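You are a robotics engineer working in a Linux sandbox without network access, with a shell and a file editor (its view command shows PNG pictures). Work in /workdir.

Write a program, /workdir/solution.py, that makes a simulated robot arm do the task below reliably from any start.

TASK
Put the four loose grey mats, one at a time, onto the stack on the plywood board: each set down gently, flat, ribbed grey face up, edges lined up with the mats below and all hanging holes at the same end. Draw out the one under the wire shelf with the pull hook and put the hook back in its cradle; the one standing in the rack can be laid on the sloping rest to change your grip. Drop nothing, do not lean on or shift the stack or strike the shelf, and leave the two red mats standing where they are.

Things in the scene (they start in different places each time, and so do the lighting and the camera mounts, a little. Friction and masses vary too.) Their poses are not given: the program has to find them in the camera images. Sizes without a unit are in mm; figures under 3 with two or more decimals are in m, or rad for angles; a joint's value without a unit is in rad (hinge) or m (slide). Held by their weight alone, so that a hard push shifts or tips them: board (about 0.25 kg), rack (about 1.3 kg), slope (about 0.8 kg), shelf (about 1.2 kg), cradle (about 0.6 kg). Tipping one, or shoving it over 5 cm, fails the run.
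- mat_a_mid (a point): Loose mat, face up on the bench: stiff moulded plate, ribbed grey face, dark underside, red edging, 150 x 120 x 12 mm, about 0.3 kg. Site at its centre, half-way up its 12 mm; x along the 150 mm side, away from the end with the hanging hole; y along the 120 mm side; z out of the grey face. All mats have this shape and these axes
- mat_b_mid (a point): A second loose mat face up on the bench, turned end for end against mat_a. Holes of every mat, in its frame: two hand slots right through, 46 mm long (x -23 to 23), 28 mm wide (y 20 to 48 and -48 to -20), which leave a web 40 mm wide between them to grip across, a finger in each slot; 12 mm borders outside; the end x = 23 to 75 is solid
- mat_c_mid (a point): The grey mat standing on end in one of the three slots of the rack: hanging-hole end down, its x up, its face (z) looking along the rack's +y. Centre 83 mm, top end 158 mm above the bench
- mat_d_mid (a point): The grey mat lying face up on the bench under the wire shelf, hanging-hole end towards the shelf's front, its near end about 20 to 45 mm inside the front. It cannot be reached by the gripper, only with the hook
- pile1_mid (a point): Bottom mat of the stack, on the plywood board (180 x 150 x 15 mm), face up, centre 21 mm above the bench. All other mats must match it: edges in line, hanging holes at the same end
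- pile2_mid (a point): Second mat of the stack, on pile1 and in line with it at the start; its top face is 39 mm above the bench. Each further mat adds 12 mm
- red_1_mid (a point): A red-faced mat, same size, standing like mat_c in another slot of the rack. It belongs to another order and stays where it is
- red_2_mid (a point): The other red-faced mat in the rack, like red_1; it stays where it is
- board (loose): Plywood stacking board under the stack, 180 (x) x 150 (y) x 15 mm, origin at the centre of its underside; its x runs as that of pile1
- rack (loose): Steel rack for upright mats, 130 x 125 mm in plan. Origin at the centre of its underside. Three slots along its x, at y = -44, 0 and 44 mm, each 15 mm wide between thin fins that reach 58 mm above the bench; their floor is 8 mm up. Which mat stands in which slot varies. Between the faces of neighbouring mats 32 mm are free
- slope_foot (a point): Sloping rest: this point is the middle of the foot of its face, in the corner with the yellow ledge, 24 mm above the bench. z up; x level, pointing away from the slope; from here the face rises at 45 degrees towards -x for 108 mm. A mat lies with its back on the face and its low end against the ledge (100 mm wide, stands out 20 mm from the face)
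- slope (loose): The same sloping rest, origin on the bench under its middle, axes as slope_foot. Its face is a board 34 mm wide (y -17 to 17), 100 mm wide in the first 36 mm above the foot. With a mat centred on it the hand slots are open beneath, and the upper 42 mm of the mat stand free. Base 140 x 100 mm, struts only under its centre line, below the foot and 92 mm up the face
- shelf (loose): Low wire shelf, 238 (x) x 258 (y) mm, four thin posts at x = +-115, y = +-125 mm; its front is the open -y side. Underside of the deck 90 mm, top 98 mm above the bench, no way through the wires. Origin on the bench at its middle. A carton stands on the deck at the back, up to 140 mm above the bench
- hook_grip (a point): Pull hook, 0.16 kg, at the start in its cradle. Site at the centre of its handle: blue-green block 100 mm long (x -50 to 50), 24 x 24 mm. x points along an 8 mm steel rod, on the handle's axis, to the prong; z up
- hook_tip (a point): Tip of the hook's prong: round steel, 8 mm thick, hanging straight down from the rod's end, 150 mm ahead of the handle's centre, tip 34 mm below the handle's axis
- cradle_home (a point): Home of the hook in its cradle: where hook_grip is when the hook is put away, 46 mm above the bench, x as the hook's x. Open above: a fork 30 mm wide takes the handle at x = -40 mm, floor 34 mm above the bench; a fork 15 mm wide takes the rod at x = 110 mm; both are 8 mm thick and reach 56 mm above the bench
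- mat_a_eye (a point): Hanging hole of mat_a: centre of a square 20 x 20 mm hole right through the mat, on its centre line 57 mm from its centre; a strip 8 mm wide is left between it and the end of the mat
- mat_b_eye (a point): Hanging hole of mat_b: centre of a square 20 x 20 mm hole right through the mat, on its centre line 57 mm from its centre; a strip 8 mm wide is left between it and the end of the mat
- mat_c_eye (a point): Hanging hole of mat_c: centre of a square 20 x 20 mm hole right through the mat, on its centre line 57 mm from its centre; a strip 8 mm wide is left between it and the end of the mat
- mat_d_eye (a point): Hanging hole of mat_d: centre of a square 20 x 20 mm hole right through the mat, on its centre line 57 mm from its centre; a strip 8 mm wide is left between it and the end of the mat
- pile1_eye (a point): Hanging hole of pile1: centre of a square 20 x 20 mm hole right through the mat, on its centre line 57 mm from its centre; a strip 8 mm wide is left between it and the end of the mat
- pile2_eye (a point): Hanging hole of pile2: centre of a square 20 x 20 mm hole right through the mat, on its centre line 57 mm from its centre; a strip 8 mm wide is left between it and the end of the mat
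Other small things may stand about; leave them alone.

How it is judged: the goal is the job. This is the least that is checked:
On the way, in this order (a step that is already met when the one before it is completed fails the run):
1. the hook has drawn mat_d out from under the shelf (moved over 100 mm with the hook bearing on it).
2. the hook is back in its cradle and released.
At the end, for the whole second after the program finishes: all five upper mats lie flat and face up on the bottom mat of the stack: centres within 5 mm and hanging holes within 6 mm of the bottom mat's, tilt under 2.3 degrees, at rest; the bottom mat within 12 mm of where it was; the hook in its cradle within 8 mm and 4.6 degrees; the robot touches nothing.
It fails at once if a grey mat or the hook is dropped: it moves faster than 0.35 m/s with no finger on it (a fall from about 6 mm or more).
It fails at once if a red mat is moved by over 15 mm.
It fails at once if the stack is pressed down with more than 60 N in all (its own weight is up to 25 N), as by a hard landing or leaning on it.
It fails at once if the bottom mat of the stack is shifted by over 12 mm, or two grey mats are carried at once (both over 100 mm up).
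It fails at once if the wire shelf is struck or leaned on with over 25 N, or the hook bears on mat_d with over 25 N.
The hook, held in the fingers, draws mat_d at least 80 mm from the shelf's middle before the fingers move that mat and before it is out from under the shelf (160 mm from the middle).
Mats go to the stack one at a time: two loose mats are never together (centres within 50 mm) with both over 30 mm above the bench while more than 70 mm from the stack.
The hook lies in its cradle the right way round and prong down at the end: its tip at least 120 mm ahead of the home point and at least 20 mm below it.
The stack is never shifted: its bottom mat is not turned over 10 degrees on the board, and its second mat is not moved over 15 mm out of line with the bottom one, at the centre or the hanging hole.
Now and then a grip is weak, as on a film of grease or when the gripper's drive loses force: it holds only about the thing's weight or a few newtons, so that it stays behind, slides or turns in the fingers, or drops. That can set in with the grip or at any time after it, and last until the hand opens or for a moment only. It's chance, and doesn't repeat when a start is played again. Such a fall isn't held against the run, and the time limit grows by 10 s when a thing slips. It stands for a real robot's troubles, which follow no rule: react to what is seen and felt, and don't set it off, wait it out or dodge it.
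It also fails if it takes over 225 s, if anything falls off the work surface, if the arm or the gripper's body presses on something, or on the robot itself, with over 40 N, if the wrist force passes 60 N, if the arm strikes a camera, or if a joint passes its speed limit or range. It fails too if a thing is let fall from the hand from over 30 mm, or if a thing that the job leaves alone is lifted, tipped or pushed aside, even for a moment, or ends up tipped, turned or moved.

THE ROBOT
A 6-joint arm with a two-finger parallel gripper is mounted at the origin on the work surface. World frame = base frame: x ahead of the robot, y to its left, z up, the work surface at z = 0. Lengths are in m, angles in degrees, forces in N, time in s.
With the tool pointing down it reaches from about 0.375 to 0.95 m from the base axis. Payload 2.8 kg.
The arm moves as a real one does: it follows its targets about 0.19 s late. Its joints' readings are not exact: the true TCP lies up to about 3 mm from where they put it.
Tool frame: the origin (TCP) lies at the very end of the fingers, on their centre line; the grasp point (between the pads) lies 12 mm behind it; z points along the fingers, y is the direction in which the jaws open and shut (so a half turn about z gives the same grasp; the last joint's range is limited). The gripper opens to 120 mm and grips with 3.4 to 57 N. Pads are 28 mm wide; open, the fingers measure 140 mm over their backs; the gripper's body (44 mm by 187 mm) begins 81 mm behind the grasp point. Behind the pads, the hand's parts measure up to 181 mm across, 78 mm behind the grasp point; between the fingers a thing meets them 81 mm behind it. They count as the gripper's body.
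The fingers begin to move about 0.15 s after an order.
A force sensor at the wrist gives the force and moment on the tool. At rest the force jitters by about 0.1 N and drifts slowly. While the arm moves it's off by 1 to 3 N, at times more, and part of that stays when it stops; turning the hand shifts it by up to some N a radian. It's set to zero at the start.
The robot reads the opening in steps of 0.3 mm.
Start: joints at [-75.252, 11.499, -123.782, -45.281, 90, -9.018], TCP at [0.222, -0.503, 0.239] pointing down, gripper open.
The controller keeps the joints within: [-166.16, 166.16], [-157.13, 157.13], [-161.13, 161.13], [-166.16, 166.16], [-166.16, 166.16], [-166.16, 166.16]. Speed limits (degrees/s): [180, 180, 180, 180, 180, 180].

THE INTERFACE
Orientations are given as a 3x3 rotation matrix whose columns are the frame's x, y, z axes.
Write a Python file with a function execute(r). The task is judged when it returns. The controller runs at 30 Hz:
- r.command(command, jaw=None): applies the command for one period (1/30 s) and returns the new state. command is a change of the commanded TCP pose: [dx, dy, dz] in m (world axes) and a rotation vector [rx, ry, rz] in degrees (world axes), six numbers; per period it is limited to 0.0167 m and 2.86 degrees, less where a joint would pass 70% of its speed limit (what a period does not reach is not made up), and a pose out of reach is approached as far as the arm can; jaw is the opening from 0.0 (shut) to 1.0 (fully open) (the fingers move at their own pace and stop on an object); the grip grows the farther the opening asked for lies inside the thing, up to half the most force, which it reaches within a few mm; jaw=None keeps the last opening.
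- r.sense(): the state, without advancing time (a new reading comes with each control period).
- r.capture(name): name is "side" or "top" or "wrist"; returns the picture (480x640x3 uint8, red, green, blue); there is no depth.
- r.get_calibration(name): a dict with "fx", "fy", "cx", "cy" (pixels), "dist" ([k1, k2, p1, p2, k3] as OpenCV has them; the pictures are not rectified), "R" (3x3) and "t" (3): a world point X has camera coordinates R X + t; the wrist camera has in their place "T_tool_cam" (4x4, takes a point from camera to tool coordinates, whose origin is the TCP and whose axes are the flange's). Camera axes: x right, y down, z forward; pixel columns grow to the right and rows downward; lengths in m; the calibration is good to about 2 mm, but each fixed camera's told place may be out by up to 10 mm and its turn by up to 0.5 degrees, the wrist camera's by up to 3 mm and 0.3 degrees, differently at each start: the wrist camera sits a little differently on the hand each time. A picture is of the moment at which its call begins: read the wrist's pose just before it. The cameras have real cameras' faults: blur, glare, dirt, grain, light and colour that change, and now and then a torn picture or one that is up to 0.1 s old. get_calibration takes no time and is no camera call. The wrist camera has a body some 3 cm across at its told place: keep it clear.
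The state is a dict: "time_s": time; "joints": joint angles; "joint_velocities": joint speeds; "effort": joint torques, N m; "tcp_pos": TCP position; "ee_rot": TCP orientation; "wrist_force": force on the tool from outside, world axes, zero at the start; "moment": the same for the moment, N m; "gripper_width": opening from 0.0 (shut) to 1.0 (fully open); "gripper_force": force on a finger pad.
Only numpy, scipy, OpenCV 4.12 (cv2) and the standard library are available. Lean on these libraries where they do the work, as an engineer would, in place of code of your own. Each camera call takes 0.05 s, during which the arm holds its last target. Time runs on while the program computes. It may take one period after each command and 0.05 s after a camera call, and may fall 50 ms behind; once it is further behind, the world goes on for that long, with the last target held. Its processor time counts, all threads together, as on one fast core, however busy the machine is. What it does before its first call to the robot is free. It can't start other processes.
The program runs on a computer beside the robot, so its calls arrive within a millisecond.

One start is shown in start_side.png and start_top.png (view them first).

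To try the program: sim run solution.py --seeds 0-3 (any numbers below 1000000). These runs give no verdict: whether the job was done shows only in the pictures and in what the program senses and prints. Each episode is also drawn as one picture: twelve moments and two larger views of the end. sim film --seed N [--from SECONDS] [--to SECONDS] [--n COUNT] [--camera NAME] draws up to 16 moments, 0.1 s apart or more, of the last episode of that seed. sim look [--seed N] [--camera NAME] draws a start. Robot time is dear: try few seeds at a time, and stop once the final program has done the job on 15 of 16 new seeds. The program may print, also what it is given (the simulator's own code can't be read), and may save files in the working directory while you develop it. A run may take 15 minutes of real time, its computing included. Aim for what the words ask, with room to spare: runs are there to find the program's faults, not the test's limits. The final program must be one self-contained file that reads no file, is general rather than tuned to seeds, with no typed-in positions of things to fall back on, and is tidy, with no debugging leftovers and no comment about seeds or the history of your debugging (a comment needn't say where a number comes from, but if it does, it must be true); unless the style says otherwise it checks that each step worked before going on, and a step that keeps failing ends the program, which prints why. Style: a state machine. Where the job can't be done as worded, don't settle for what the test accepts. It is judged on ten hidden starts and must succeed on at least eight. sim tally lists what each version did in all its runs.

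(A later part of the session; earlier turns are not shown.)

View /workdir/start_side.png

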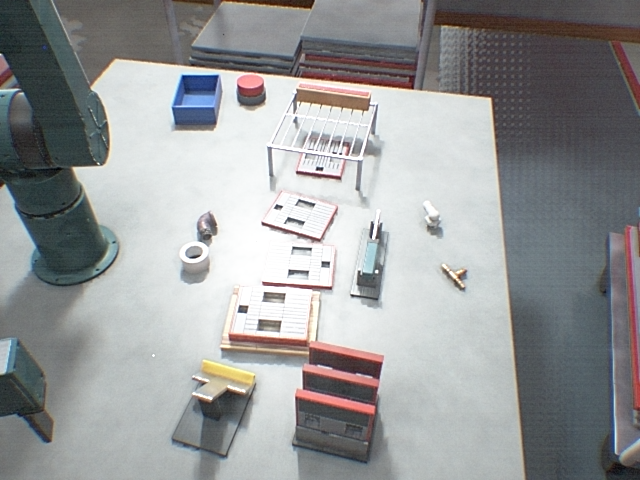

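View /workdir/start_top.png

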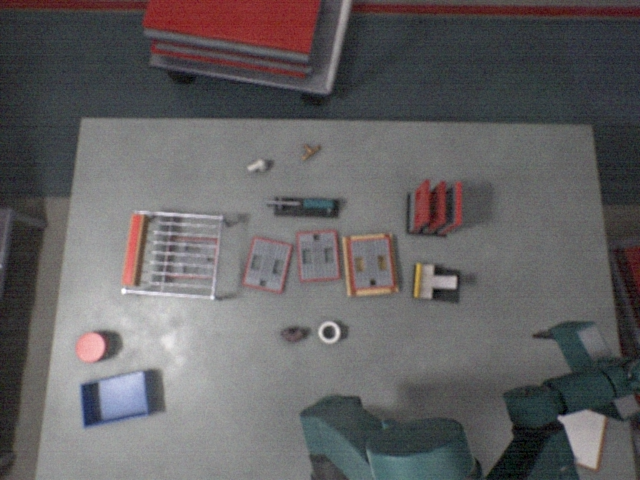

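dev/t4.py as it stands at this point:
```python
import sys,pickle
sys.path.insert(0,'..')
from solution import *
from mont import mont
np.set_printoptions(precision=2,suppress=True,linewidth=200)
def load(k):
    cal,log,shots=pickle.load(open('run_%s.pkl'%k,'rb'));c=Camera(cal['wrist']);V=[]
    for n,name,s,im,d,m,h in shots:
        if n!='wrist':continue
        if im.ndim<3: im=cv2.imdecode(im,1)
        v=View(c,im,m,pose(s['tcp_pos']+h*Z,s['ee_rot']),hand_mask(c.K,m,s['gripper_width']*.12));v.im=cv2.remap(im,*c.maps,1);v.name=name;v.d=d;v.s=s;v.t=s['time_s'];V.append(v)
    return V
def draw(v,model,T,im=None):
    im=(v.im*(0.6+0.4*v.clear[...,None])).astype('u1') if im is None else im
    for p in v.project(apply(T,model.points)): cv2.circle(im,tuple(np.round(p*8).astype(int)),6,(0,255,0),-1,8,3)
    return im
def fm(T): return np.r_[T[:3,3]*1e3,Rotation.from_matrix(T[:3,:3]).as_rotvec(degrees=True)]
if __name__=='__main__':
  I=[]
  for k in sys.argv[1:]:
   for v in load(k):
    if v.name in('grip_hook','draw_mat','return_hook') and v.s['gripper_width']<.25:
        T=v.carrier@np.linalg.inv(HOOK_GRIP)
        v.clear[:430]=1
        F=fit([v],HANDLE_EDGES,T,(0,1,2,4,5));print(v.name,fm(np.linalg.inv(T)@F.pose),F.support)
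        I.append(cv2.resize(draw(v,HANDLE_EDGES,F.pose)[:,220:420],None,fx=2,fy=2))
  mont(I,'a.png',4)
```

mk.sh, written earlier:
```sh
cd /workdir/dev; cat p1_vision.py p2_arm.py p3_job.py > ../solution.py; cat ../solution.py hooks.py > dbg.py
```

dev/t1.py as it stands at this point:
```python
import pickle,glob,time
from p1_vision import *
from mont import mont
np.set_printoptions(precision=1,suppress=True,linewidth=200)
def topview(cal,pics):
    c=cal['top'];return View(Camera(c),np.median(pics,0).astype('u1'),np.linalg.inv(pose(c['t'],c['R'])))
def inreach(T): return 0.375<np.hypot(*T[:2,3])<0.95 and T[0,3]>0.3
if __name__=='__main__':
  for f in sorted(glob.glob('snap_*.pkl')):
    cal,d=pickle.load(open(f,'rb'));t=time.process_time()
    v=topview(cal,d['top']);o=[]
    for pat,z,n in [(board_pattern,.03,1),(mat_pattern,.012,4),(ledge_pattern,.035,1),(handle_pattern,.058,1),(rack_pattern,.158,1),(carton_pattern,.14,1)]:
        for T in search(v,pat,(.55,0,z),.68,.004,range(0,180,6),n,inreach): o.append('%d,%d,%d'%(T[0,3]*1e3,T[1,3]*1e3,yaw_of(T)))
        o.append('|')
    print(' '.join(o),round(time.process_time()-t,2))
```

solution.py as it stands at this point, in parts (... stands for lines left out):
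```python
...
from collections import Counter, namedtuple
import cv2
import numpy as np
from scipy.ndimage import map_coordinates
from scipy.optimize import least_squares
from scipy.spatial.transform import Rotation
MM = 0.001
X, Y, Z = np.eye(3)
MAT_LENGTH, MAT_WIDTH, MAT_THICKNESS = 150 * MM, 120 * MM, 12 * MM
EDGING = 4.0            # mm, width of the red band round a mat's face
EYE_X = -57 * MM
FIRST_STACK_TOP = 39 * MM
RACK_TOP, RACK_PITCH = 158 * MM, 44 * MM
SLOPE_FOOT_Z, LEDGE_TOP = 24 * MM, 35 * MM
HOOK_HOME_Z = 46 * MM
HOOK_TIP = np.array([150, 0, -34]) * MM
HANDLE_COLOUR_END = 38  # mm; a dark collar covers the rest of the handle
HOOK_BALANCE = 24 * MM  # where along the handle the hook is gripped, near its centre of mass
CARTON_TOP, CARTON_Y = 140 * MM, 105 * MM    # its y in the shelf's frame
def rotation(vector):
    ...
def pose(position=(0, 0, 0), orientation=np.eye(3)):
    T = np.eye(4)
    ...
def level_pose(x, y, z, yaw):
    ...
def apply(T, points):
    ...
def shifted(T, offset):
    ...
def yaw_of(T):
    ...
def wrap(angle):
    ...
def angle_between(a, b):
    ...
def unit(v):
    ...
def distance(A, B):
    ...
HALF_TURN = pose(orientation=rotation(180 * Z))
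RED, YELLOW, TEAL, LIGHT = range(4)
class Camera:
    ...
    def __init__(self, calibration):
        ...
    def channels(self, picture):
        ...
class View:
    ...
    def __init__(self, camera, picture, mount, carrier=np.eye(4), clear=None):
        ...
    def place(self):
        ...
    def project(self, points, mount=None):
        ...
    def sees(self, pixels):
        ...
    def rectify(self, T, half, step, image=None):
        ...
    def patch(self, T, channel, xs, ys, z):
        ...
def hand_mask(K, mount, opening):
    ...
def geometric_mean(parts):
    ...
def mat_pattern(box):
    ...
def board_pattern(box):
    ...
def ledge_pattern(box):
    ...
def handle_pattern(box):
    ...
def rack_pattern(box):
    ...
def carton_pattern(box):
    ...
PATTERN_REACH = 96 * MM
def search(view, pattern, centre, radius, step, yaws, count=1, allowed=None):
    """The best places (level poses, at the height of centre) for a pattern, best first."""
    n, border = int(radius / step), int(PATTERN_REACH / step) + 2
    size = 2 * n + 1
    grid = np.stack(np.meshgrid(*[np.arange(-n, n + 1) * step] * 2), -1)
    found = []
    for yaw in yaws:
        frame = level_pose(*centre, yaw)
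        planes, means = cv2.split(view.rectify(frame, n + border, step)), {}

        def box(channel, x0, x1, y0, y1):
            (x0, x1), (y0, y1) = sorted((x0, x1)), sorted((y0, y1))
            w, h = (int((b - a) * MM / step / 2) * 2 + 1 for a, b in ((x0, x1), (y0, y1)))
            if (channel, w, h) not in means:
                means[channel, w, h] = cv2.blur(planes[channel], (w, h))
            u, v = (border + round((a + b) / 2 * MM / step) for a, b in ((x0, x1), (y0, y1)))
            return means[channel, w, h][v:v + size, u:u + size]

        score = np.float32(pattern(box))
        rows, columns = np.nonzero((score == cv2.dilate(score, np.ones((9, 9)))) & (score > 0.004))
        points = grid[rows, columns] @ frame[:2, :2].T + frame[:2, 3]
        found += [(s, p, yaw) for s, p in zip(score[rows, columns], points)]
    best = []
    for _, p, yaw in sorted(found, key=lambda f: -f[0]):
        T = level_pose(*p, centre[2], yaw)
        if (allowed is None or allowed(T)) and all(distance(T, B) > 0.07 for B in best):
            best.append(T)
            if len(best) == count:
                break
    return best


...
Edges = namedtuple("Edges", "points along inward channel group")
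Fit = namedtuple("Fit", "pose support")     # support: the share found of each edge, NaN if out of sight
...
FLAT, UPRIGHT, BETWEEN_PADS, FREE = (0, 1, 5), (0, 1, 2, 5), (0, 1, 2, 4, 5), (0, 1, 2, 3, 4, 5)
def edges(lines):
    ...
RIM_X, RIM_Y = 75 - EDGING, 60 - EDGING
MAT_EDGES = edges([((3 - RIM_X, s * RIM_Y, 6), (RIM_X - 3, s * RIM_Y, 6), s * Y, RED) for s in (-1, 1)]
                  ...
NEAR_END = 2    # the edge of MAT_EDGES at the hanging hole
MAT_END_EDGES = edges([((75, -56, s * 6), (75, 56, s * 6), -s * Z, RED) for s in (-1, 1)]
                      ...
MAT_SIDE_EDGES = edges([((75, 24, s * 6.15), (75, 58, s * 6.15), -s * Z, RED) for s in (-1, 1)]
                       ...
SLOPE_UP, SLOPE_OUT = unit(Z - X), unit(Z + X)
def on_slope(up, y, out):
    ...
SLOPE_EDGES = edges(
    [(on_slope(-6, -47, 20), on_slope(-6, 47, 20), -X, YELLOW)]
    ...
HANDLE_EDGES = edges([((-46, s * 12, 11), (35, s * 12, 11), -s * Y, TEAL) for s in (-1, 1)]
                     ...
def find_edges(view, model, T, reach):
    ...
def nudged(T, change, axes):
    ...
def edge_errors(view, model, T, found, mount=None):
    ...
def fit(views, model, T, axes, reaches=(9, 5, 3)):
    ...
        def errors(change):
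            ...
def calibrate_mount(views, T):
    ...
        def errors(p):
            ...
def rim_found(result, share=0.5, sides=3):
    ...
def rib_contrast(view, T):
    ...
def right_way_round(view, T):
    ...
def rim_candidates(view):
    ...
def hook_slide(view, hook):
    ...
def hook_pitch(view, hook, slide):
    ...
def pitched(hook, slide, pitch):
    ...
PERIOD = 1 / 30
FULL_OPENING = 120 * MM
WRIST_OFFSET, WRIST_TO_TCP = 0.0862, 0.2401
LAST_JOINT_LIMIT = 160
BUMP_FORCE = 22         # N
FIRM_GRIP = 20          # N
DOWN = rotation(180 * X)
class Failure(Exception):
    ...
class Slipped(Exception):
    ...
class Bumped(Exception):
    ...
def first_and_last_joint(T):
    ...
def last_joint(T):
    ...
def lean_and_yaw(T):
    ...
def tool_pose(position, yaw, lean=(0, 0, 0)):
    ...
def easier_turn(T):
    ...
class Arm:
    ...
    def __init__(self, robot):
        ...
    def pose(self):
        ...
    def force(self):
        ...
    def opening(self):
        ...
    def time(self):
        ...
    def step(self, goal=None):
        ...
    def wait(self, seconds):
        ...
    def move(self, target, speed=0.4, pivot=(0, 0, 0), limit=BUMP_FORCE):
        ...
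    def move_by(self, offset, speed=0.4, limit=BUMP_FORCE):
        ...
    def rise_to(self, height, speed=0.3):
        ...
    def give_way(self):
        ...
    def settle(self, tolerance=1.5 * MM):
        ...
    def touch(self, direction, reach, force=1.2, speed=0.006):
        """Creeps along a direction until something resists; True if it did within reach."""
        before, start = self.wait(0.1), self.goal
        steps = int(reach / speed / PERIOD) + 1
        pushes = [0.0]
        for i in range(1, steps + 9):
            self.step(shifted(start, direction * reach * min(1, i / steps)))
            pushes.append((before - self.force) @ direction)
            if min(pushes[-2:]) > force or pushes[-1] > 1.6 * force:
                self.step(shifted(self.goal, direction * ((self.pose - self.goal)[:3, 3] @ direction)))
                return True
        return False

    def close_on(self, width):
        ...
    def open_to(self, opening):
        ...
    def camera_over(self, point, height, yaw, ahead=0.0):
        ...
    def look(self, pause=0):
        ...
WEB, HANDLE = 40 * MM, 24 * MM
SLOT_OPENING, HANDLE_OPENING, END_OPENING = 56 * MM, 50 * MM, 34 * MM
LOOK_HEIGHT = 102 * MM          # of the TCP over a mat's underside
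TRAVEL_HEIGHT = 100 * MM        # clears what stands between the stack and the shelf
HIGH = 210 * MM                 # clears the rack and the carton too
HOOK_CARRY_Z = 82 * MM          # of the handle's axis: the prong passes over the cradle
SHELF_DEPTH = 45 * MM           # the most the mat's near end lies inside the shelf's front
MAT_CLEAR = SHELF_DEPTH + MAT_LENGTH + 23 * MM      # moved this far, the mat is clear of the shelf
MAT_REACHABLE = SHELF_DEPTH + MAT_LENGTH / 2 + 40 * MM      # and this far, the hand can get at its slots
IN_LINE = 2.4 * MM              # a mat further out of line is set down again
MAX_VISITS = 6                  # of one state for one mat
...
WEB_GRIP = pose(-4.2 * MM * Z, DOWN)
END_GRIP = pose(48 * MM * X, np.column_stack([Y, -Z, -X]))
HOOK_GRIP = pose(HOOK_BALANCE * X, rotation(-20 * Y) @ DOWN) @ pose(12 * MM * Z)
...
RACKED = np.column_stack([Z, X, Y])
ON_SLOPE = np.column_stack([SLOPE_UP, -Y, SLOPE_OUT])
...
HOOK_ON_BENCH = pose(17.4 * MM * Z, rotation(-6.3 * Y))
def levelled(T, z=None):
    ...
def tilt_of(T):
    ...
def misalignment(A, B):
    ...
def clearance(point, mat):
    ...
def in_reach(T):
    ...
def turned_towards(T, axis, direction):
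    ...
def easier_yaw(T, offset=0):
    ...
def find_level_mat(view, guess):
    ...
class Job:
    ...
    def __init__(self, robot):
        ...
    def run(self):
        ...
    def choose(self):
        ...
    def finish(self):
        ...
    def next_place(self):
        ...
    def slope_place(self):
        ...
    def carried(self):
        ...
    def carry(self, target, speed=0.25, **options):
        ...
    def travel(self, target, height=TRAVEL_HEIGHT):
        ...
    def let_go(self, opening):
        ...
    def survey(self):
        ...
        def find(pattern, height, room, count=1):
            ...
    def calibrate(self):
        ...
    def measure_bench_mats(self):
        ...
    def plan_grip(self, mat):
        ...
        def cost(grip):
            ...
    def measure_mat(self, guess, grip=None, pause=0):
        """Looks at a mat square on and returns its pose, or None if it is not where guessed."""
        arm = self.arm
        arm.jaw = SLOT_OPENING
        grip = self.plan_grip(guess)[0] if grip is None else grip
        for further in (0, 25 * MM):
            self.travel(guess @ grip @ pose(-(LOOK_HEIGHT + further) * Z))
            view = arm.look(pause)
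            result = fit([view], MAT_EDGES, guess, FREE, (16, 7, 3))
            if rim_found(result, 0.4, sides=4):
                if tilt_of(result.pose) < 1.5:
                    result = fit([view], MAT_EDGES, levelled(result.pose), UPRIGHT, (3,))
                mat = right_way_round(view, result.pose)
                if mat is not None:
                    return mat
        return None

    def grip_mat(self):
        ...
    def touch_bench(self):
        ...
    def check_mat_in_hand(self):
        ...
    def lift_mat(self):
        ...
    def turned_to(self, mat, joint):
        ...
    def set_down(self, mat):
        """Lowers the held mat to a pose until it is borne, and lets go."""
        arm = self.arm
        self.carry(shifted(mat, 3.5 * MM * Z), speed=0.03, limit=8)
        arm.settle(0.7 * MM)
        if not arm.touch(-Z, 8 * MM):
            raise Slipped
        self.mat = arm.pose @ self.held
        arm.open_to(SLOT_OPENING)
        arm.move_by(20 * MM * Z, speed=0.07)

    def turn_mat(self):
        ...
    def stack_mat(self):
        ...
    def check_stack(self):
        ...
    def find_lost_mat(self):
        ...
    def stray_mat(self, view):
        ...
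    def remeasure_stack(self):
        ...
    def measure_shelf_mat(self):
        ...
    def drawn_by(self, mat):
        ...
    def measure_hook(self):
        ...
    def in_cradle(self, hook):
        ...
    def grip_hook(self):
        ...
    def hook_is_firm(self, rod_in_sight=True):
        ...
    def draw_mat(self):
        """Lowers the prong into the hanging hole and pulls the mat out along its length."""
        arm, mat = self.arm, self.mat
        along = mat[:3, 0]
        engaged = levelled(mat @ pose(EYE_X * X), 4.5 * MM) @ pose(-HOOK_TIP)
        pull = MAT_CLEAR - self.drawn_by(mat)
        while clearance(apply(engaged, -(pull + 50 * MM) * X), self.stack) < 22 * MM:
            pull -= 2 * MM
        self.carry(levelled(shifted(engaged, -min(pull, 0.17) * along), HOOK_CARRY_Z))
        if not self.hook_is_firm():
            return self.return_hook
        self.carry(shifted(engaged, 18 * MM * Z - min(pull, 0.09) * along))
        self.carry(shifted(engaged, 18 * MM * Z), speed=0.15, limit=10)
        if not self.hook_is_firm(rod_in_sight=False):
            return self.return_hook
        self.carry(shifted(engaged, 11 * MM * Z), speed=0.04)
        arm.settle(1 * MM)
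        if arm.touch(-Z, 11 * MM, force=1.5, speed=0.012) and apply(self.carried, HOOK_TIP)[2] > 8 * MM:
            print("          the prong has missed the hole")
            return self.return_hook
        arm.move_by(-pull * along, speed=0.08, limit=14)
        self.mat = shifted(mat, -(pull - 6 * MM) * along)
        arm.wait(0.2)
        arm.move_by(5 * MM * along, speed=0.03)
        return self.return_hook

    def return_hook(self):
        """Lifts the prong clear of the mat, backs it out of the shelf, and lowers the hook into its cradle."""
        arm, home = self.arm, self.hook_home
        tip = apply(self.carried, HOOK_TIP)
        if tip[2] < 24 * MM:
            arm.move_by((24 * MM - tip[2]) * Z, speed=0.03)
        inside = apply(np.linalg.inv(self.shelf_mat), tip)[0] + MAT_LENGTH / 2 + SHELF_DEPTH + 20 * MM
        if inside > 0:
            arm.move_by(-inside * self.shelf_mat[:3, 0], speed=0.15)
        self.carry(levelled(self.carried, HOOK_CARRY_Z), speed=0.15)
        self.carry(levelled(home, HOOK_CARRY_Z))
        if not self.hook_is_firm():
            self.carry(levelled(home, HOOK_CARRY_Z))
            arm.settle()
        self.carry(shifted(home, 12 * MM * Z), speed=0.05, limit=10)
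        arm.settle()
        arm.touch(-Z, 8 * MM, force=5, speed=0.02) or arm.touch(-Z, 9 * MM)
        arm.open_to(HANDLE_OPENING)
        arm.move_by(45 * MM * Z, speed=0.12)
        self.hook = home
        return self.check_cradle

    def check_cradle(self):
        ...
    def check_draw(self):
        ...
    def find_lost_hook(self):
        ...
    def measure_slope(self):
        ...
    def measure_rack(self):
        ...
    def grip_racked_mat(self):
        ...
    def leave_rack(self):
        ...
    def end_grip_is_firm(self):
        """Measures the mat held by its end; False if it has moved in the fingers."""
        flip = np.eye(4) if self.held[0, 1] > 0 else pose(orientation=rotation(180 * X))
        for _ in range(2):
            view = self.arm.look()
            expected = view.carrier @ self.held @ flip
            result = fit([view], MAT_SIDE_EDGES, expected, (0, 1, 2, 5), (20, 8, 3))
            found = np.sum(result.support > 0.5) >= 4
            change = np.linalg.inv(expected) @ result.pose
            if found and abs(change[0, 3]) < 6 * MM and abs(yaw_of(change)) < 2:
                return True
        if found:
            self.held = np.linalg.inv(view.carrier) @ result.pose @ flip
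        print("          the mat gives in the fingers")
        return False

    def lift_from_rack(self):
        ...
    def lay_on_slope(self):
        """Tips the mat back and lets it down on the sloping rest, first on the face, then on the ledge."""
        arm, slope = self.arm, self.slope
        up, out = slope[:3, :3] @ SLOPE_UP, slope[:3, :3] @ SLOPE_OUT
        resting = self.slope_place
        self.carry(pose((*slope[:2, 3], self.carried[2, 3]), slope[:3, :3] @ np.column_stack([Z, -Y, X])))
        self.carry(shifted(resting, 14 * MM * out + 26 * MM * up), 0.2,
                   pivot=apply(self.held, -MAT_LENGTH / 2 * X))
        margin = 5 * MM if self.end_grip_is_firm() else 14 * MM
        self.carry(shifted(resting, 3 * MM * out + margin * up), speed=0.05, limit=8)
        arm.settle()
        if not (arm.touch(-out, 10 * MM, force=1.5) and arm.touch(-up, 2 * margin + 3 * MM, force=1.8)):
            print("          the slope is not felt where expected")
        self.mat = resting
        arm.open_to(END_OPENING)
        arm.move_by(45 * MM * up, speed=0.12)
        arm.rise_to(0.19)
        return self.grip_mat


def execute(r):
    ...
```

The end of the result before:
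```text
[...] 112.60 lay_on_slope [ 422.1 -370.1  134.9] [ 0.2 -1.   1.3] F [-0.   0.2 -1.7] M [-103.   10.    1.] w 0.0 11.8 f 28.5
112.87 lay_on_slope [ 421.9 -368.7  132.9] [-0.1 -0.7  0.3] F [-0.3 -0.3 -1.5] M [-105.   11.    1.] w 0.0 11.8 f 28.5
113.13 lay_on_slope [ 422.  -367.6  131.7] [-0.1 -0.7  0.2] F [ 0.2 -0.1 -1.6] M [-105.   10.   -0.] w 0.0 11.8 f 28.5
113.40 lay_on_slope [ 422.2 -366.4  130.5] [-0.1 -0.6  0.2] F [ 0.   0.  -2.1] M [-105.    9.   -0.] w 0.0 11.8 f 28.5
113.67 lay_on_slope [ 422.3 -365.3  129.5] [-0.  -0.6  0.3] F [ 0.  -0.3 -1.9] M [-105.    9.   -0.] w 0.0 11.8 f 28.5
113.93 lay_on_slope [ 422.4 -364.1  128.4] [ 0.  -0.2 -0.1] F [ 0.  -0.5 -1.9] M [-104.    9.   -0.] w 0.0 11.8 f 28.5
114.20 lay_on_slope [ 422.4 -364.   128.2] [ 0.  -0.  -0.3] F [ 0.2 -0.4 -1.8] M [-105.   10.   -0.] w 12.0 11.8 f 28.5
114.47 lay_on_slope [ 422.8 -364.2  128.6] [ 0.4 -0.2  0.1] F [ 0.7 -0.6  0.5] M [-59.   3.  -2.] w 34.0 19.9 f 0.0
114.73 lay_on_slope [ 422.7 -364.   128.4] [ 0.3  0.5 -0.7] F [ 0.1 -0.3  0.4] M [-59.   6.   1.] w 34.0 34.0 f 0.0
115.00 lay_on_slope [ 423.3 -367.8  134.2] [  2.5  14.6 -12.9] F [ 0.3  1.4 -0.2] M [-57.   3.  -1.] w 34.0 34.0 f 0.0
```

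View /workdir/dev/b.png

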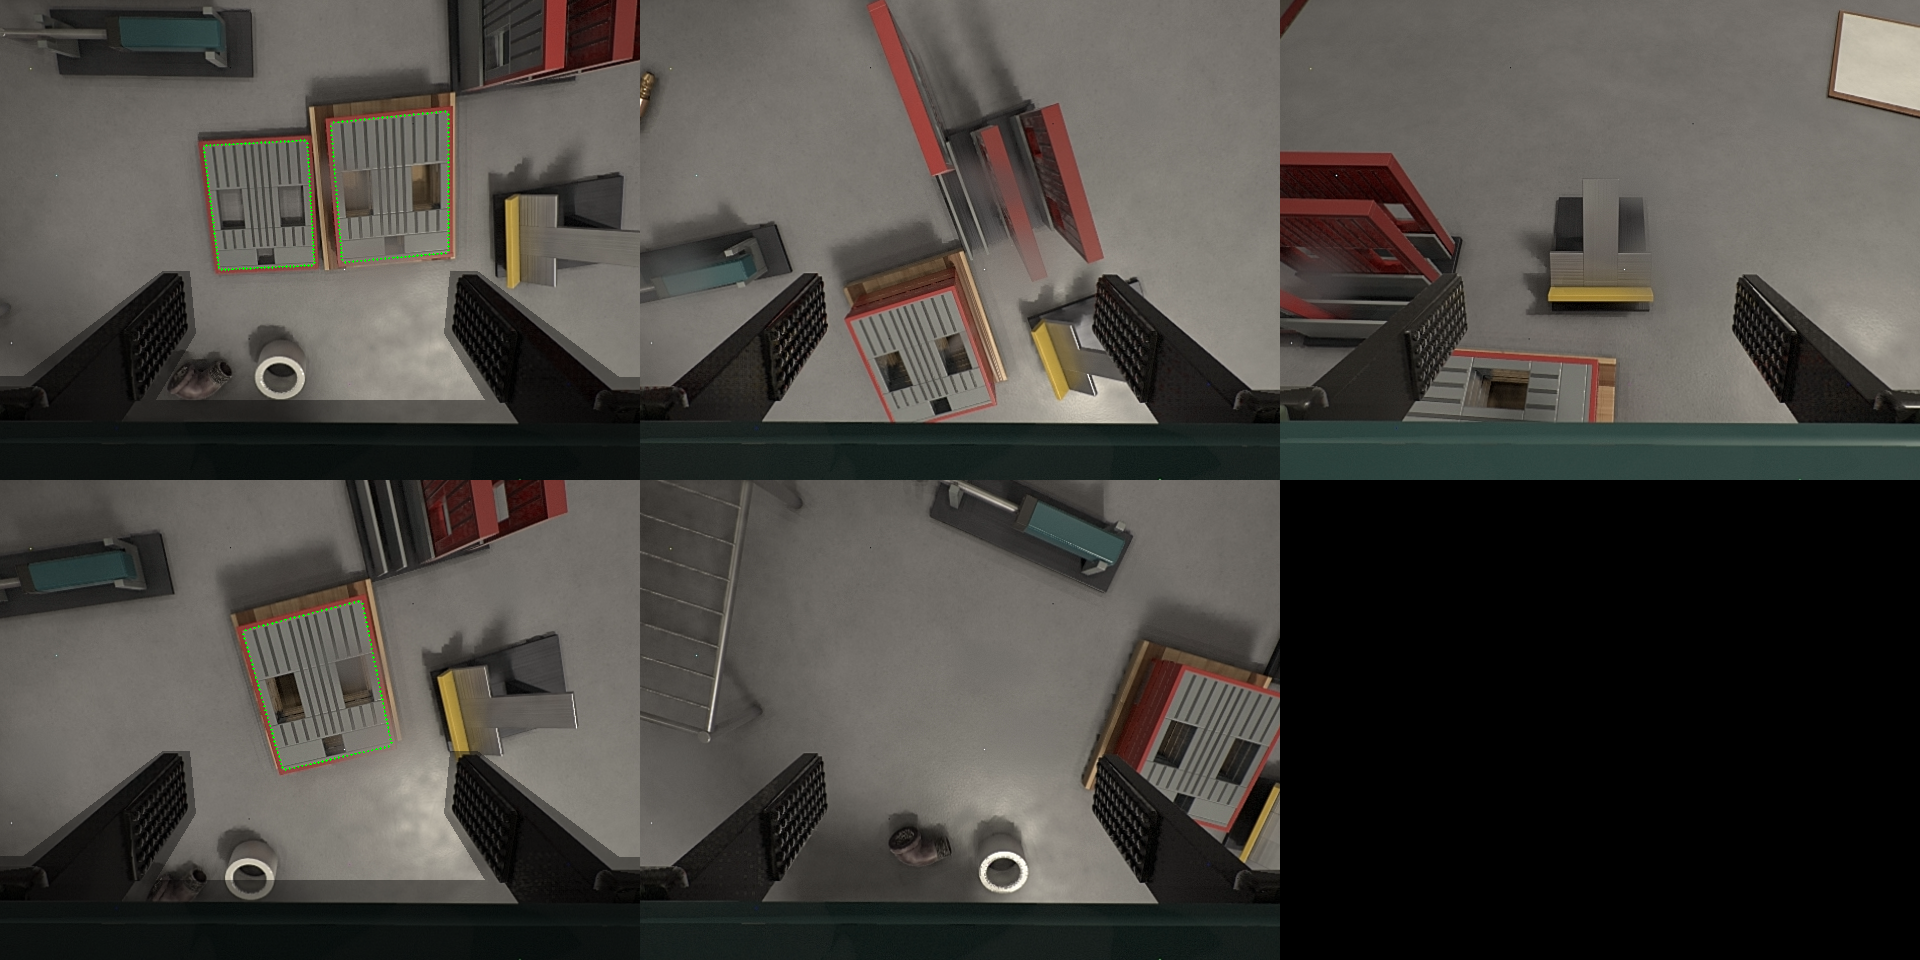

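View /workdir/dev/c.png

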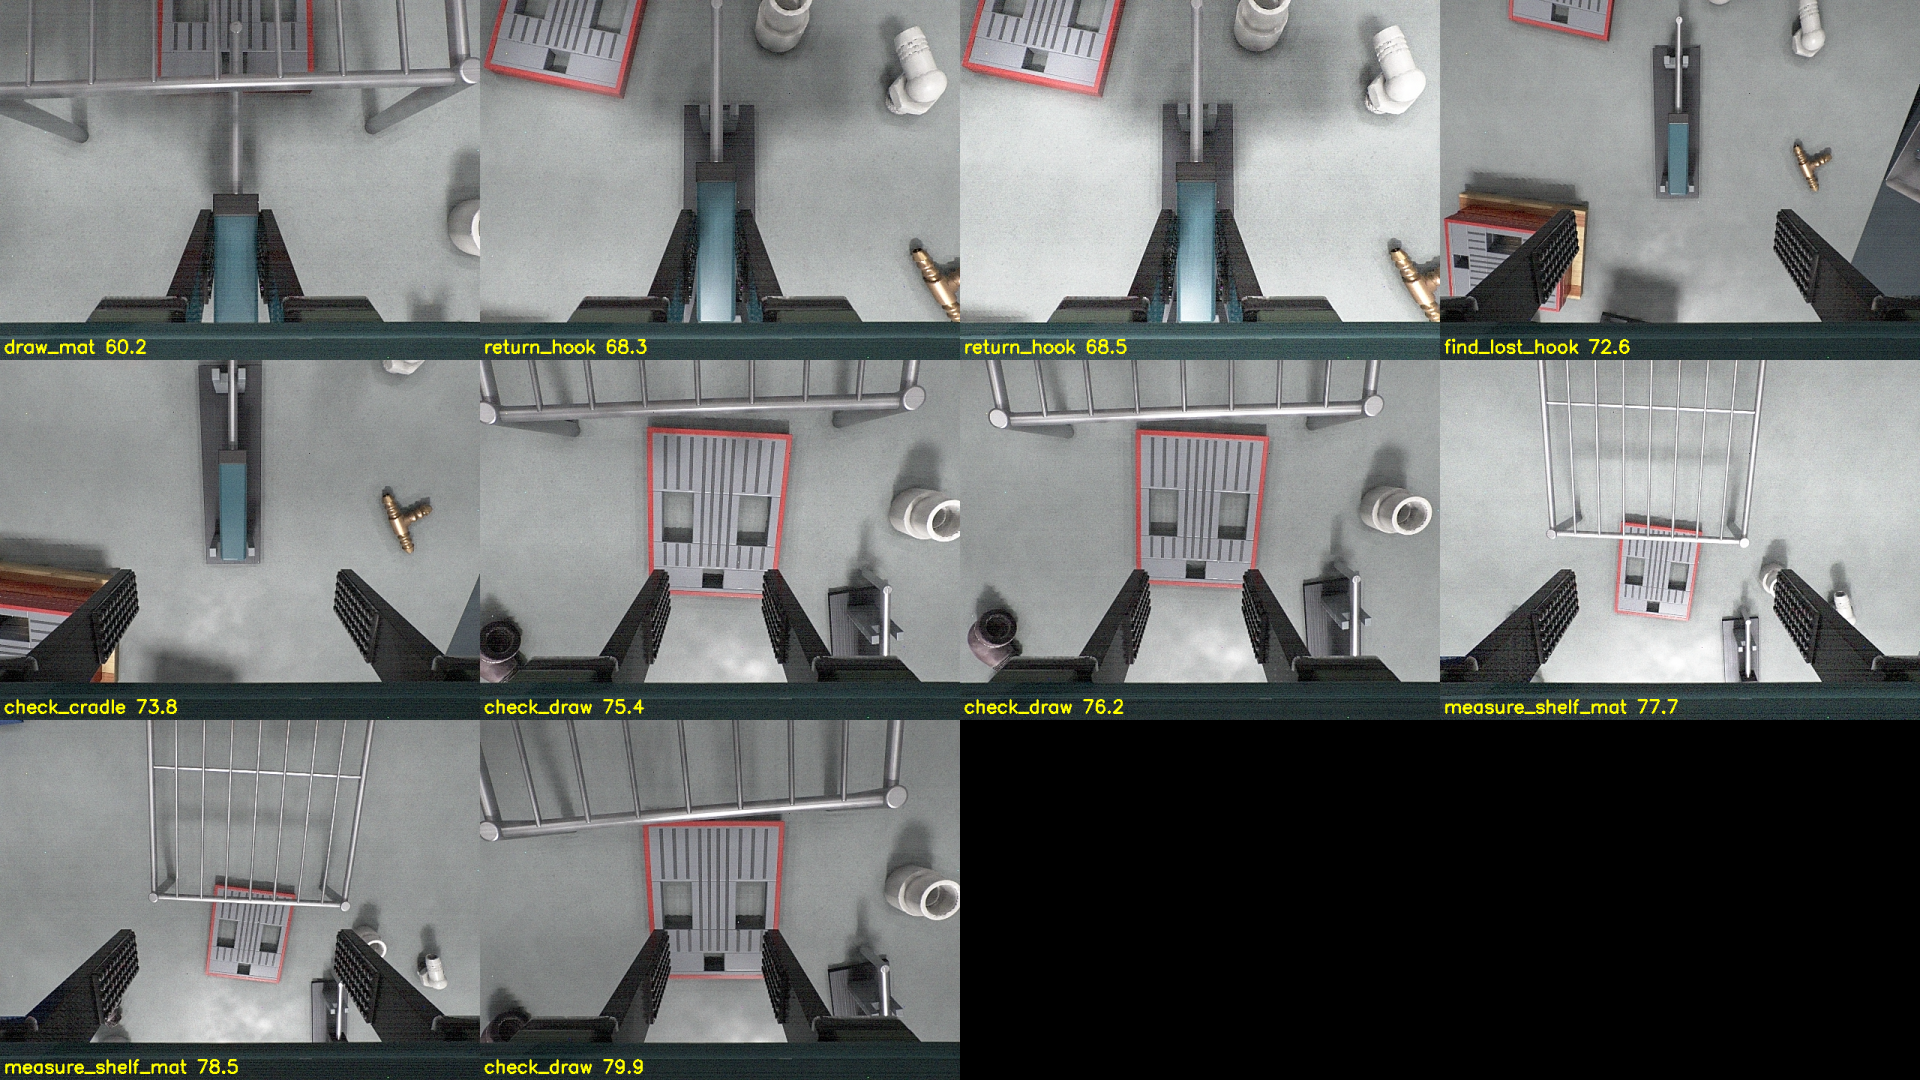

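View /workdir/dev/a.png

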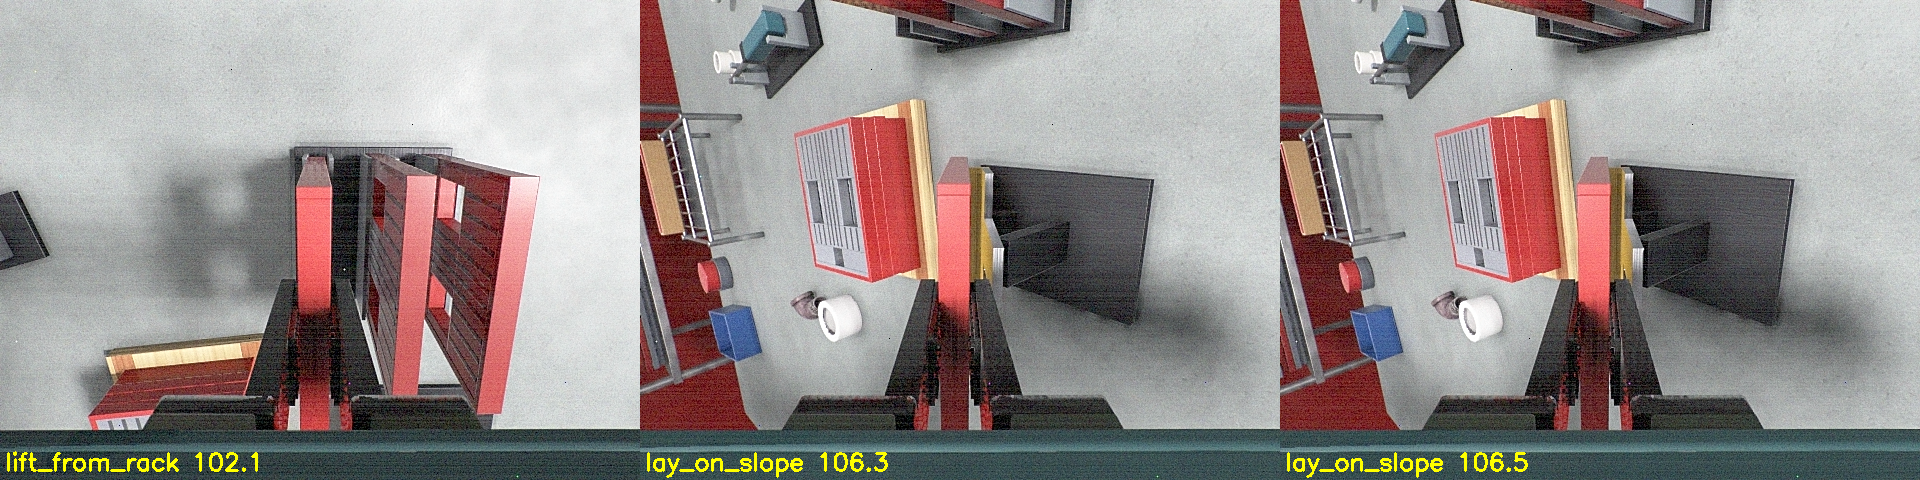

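```bash
cd /workdir/dev; python3 - <<'E'
s=open('p2_arm.py').read()
s=s.replace('''@ direction)))
                return True
''','''@ direction)))
                if (before - self.wait(0.1)) @ direction > force / 2:
                    return True
''')
open('p2_arm.py','w').write(s)
s=open('p3_job.py').read()
s=s.replace('''        for further in (0, 25 * MM):
            self.travel(guess @ grip @ pose(-(LOOK_HEIGHT + further) * Z))''','''        for step_back in (np.zeros(3), (-28 * MM, 0, -25 * MM)):
            self.travel(guess @ grip @ pose(step_back - LOOK_HEIGHT * Z))''')
a=s.index("        if not self.hook_is_firm():\n            self.carry(levelled(home");b=s.index("        arm.open_to(HANDLE_OPENING)\n        arm.move_by(45")
s=s[:a]+'''        if self.hook_is_firm():
            self.carry(shifted(home, 4 * MM * Z), speed=0.04, limit=7)
            arm.settle()
            arm.touch(-Z, 8 * MM)
        else:
            self.carry(levelled(home, HOOK_CARRY_Z))
            arm.settle()
            arm.touch(-Z, HOOK_CARRY_Z - HOOK_HOME_Z + 8 * MM, force=5, speed=0.012)
'''+s[b:]
s=s.replace('''        if found:
            self.held = np.linalg.inv(view.carrier) @ result.pose @ flip
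''','''        if found:       # how far it has slid down shows too poorly to be used
            self.held = self.held @ flip @ pose(-change[0, 3] * X) @ change @ flip
''')
s=s.replace('''        margin = 5 * MM if self.end_grip_is_firm() else 14 * MM
        self.carry(shifted(resting, 3 * MM * out + margin * up), speed=0.05, limit=8)
        arm.settle()
        if not (arm.touch(-out, 10 * MM, force=1.5) and arm.touch(-up, 2 * margin + 3 * MM, force=1.8)):
            print("          the slope is not felt where expected")
''','''        margin = 5 * MM if self.end_grip_is_firm() else 26 * MM
        self.carry(shifted(resting, 3 * MM * out + margin * up), speed=0.05, limit=8)
        arm.settle()
        if not (arm.touch(-out, 12 * MM, force=1.5) and arm.touch(-up, margin + 9 * MM, force=1.8)):
            raise Slipped
''')
s=s.replace("self.carry(shifted(mat, 3.5 * MM * Z)","self.carry(shifted(mat, 3 * MM * Z)")
open('p3_job.py','w').write(s)
E
sh mk.sh; cat > t9.py <<'E'
from t4 import *
import solution as S,glob
src=open('../solution.py').read().replace("best.append(T)\n","best.append(T);SC.append(_)\n").replace("if len(best) == count:\n                break\n    return best","if len(best) == count+1:\n                break\n    SC.append(None);return best[:count]")
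G={'SC':[]};exec(src,G)
def one(cal,pics,f):
    class R:
        i=0
        def get_calibration(s,n): return cal[n]
        def sense(s): return dict(tcp_pos=np.zeros(3),ee_rot=np.eye(3))
        def capture(s,n): s.i+=1;return pics[s.i%3]
    G['SC'].clear();j=G['Job'](R());j.survey()
    print(f[:9],' '.join('|' if x is None else '%.2f'%x for x in G['SC']),j.shelf[:2,3]*1e3//1,j.ledge[:2,3]*1e3//1,j.hook[:2,3]*1e3//1,j.rack[:2,3]*1e3//1)
for f in sorted(glob.glob('snap_*.pkl')):
    cal,d=pickle.load(open(f,'rb'));one(cal,d['top'],f)
for f in ['sv0.pkl','sv1.pkl','sv2.pkl']:
    cal,l,s=pickle.load(open(f,'rb'));one(cal,[x[3] for x in s if x[0]=='top'],f)
E
python3 t9.py
```

```text
snap_00_8 0.11 0.03 | 0.35 0.09 | 0.22 0.05 | 0.14 0.01 | 0.21 0.04 | 0.13 0.12 0.03 | [506. 471.] [ 434. -237.] [676.  57.] [ 638. -273.]
snap_01_6 0.13 0.04 | 0.35 0.23 | 0.63 0.09 | 0.15 | 0.31 0.04 | 0.16 0.16 0.03 | [518. 467.] [ 426. -257.] [670.  47.] [ 620. -254.]
snap_02_4 0.13 0.04 | 0.41 0.22 | 0.58 0.07 | 0.16 0.01 | 0.30 0.05 | 0.16 0.15 0.02 | [486. 471.] [ 426. -261.] [661.  24.] [ 634. -276.]
snap_03_4 0.04 0.03 | 0.21 0.06 | 0.28 0.04 | 0.06 0.00 | 0.15 0.03 | 0.10 0.07 0.03 | [455. 475.] [ 431. -251.] [657.  24.] [ 618. -248.]
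snap_04_8 0.13 0.04 | 0.55 0.10 | 0.40 0.10 | 0.16 | 0.22 0.04 | 0.15 0.15 0.03 | [482. 479.] [ 412. -224.] [644.  17.] [ 610. -268.]
snap_05_1 0.12 0.04 | 0.42 0.12 | 0.64 0.05 | 0.11 0.01 | 0.29 0.03 | 0.16 0.15 0.05 | [510. 467.] [ 425. -271.] [637.  63.] [ 618. -260.]
snap_06_7 0.11 0.03 | 0.16 0.13 | 0.67 0.09 | 0.12 | 0.30 0.03 | 0.15 0.15 0.03 | [470. 467.] [ 427. -245.] [655.   5.] [ 639. -259.]
snap_07_5 0.10 0.05 | 0.24 0.17 | 0.53 0.08 | 0.10 0.00 | 0.26 0.04 | 0.13 0.12 0.02 | [462. 483.] [ 434. -216.] [648.  54.] [ 622. -260.]
snap_08_6 0.13 0.04 | 0.39 0.15 | 0.64 0.09 | 0.13 0.01 | 0.29 0.04 | 0.17 0.16 0.05 | [512. 481.] [ 450. -232.] [650.  48.] [ 642. -268.]
snap_09_4 0.12 0.03 | 0.44 0.13 | 0.55 0.07 | 0.12 0.02 | 0.30 0.04 | 0.14 0.14 0.04 | [474. 467.] [ 427. -247.] [667.  45.] [ 622. -276.]
snap_10_7 0.10 0.04 | 0.35 0.09 | 0.29 0.06 | 0.12 0.01 | 0.26 0.04 | 0.11 0.08 0.02 | [470. 465.] [ 438. -245.] [672.  18.] [ 630. -274.]
snap_11_6 0.13 0.03 | 0.42 0.32 | 0.38 0.07 | 0.10 | 0.28 0.04 | 0.14 0.14 0.04 | [483. 480.] [ 440. -234.] [667.  68.] [ 634. -264.]
snap_12_4 0.13 0.03 | 0.50 0.12 | 0.60 0.07 | 0.13 0.01 | 0.17 0.05 | 0.13 0.12 0.04 | [458. 463.] [ 434. -228.] [678.  38.] [ 629. -274.]
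snap_13_5 0.13 0.03 | 0.40 0.22 | 0.64 0.08 | 0.10 | 0.30 0.04 | 0.15 0.15 0.05 | [490. 463.] [ 443. -251.] [671.  51.] [ 626. -289.]
snap_14_8 0.15 0.03 | 0.40 0.12 | 0.08 0.08 | 0.18 0.02 | 0.24 0.06 | 0.16 0.15 0.02 | [441. 464.] [ 438. -237.] [642.  80.] [ 616. -247.]
snap_15_7 0.10 0.04 | 0.26 0.13 | 0.56 0.08 | 0.10 0.02 | 0.27 0.04 | 0.16 0.15 0.04 | [481. 456.] [ 433. -266.] [666.  19.] [ 614. -267.]
snap_16_7 0.11 0.05 | 0.38 0.22 | 0.65 0.07 | 0.16 0.01 | 0.25 0.05 | 0.15 0.14 0.02 | [462. 471.] [ 418. -232.] [640.  58.] [ 622. -272.]
snap_17_6 0.13 0.04 | 0.38 0.15 | 0.60 0.08 | 0.13 0.01 | 0.31 0.05 | 0.14 0.14 0.04 | [489. 459.] [ 429. -233.] [680.  57.] [ 635. -263.]
snap_18_8 0.13 0.04 | 0.28 0.11 | 0.57 0.08 | 0.12 | 0.25 0.04 | 0.18 0.16 0.05 | [486. 487.] [ 415. -252.] [672.  76.] [ 618. -268.]
snap_19_9 0.14 0.04 | 0.38 0.10 | 0.44 0.09 | 0.16 0.02 | 0.24 0.05 | 0.16 0.15 0.02 | [482. 455.] [ 420. -236.] [662.  47.] [ 638. -248.]
sv0.pkl 0.14 0.03 | 0.39 0.26 | 0.11 0.09 | 0.18 0.01 | 0.19 0.05 | 0.15 0.15 0.05 | [498. 471.] [ 450. -237.] [666.  36.] [ 634. -273.]
sv1.pkl 0.14 0.05 | 0.42 0.15 | 0.67 0.07 | 0.12 0.01 | 0.31 0.05 | 0.17 0.14 0.03 | [490. 463.] [ 422. -252.] [641.  11.] [ 622. -256.]
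sv2.pkl 0.12 0.04 | 0.49 0.16 | 0.31 0.05 | 0.14 0.01 | 0.27 0.05 | 0.14 0.14 0.02 | [494. 459.] [ 419. -255.] [658.  32.] [ 613. -263.]
```

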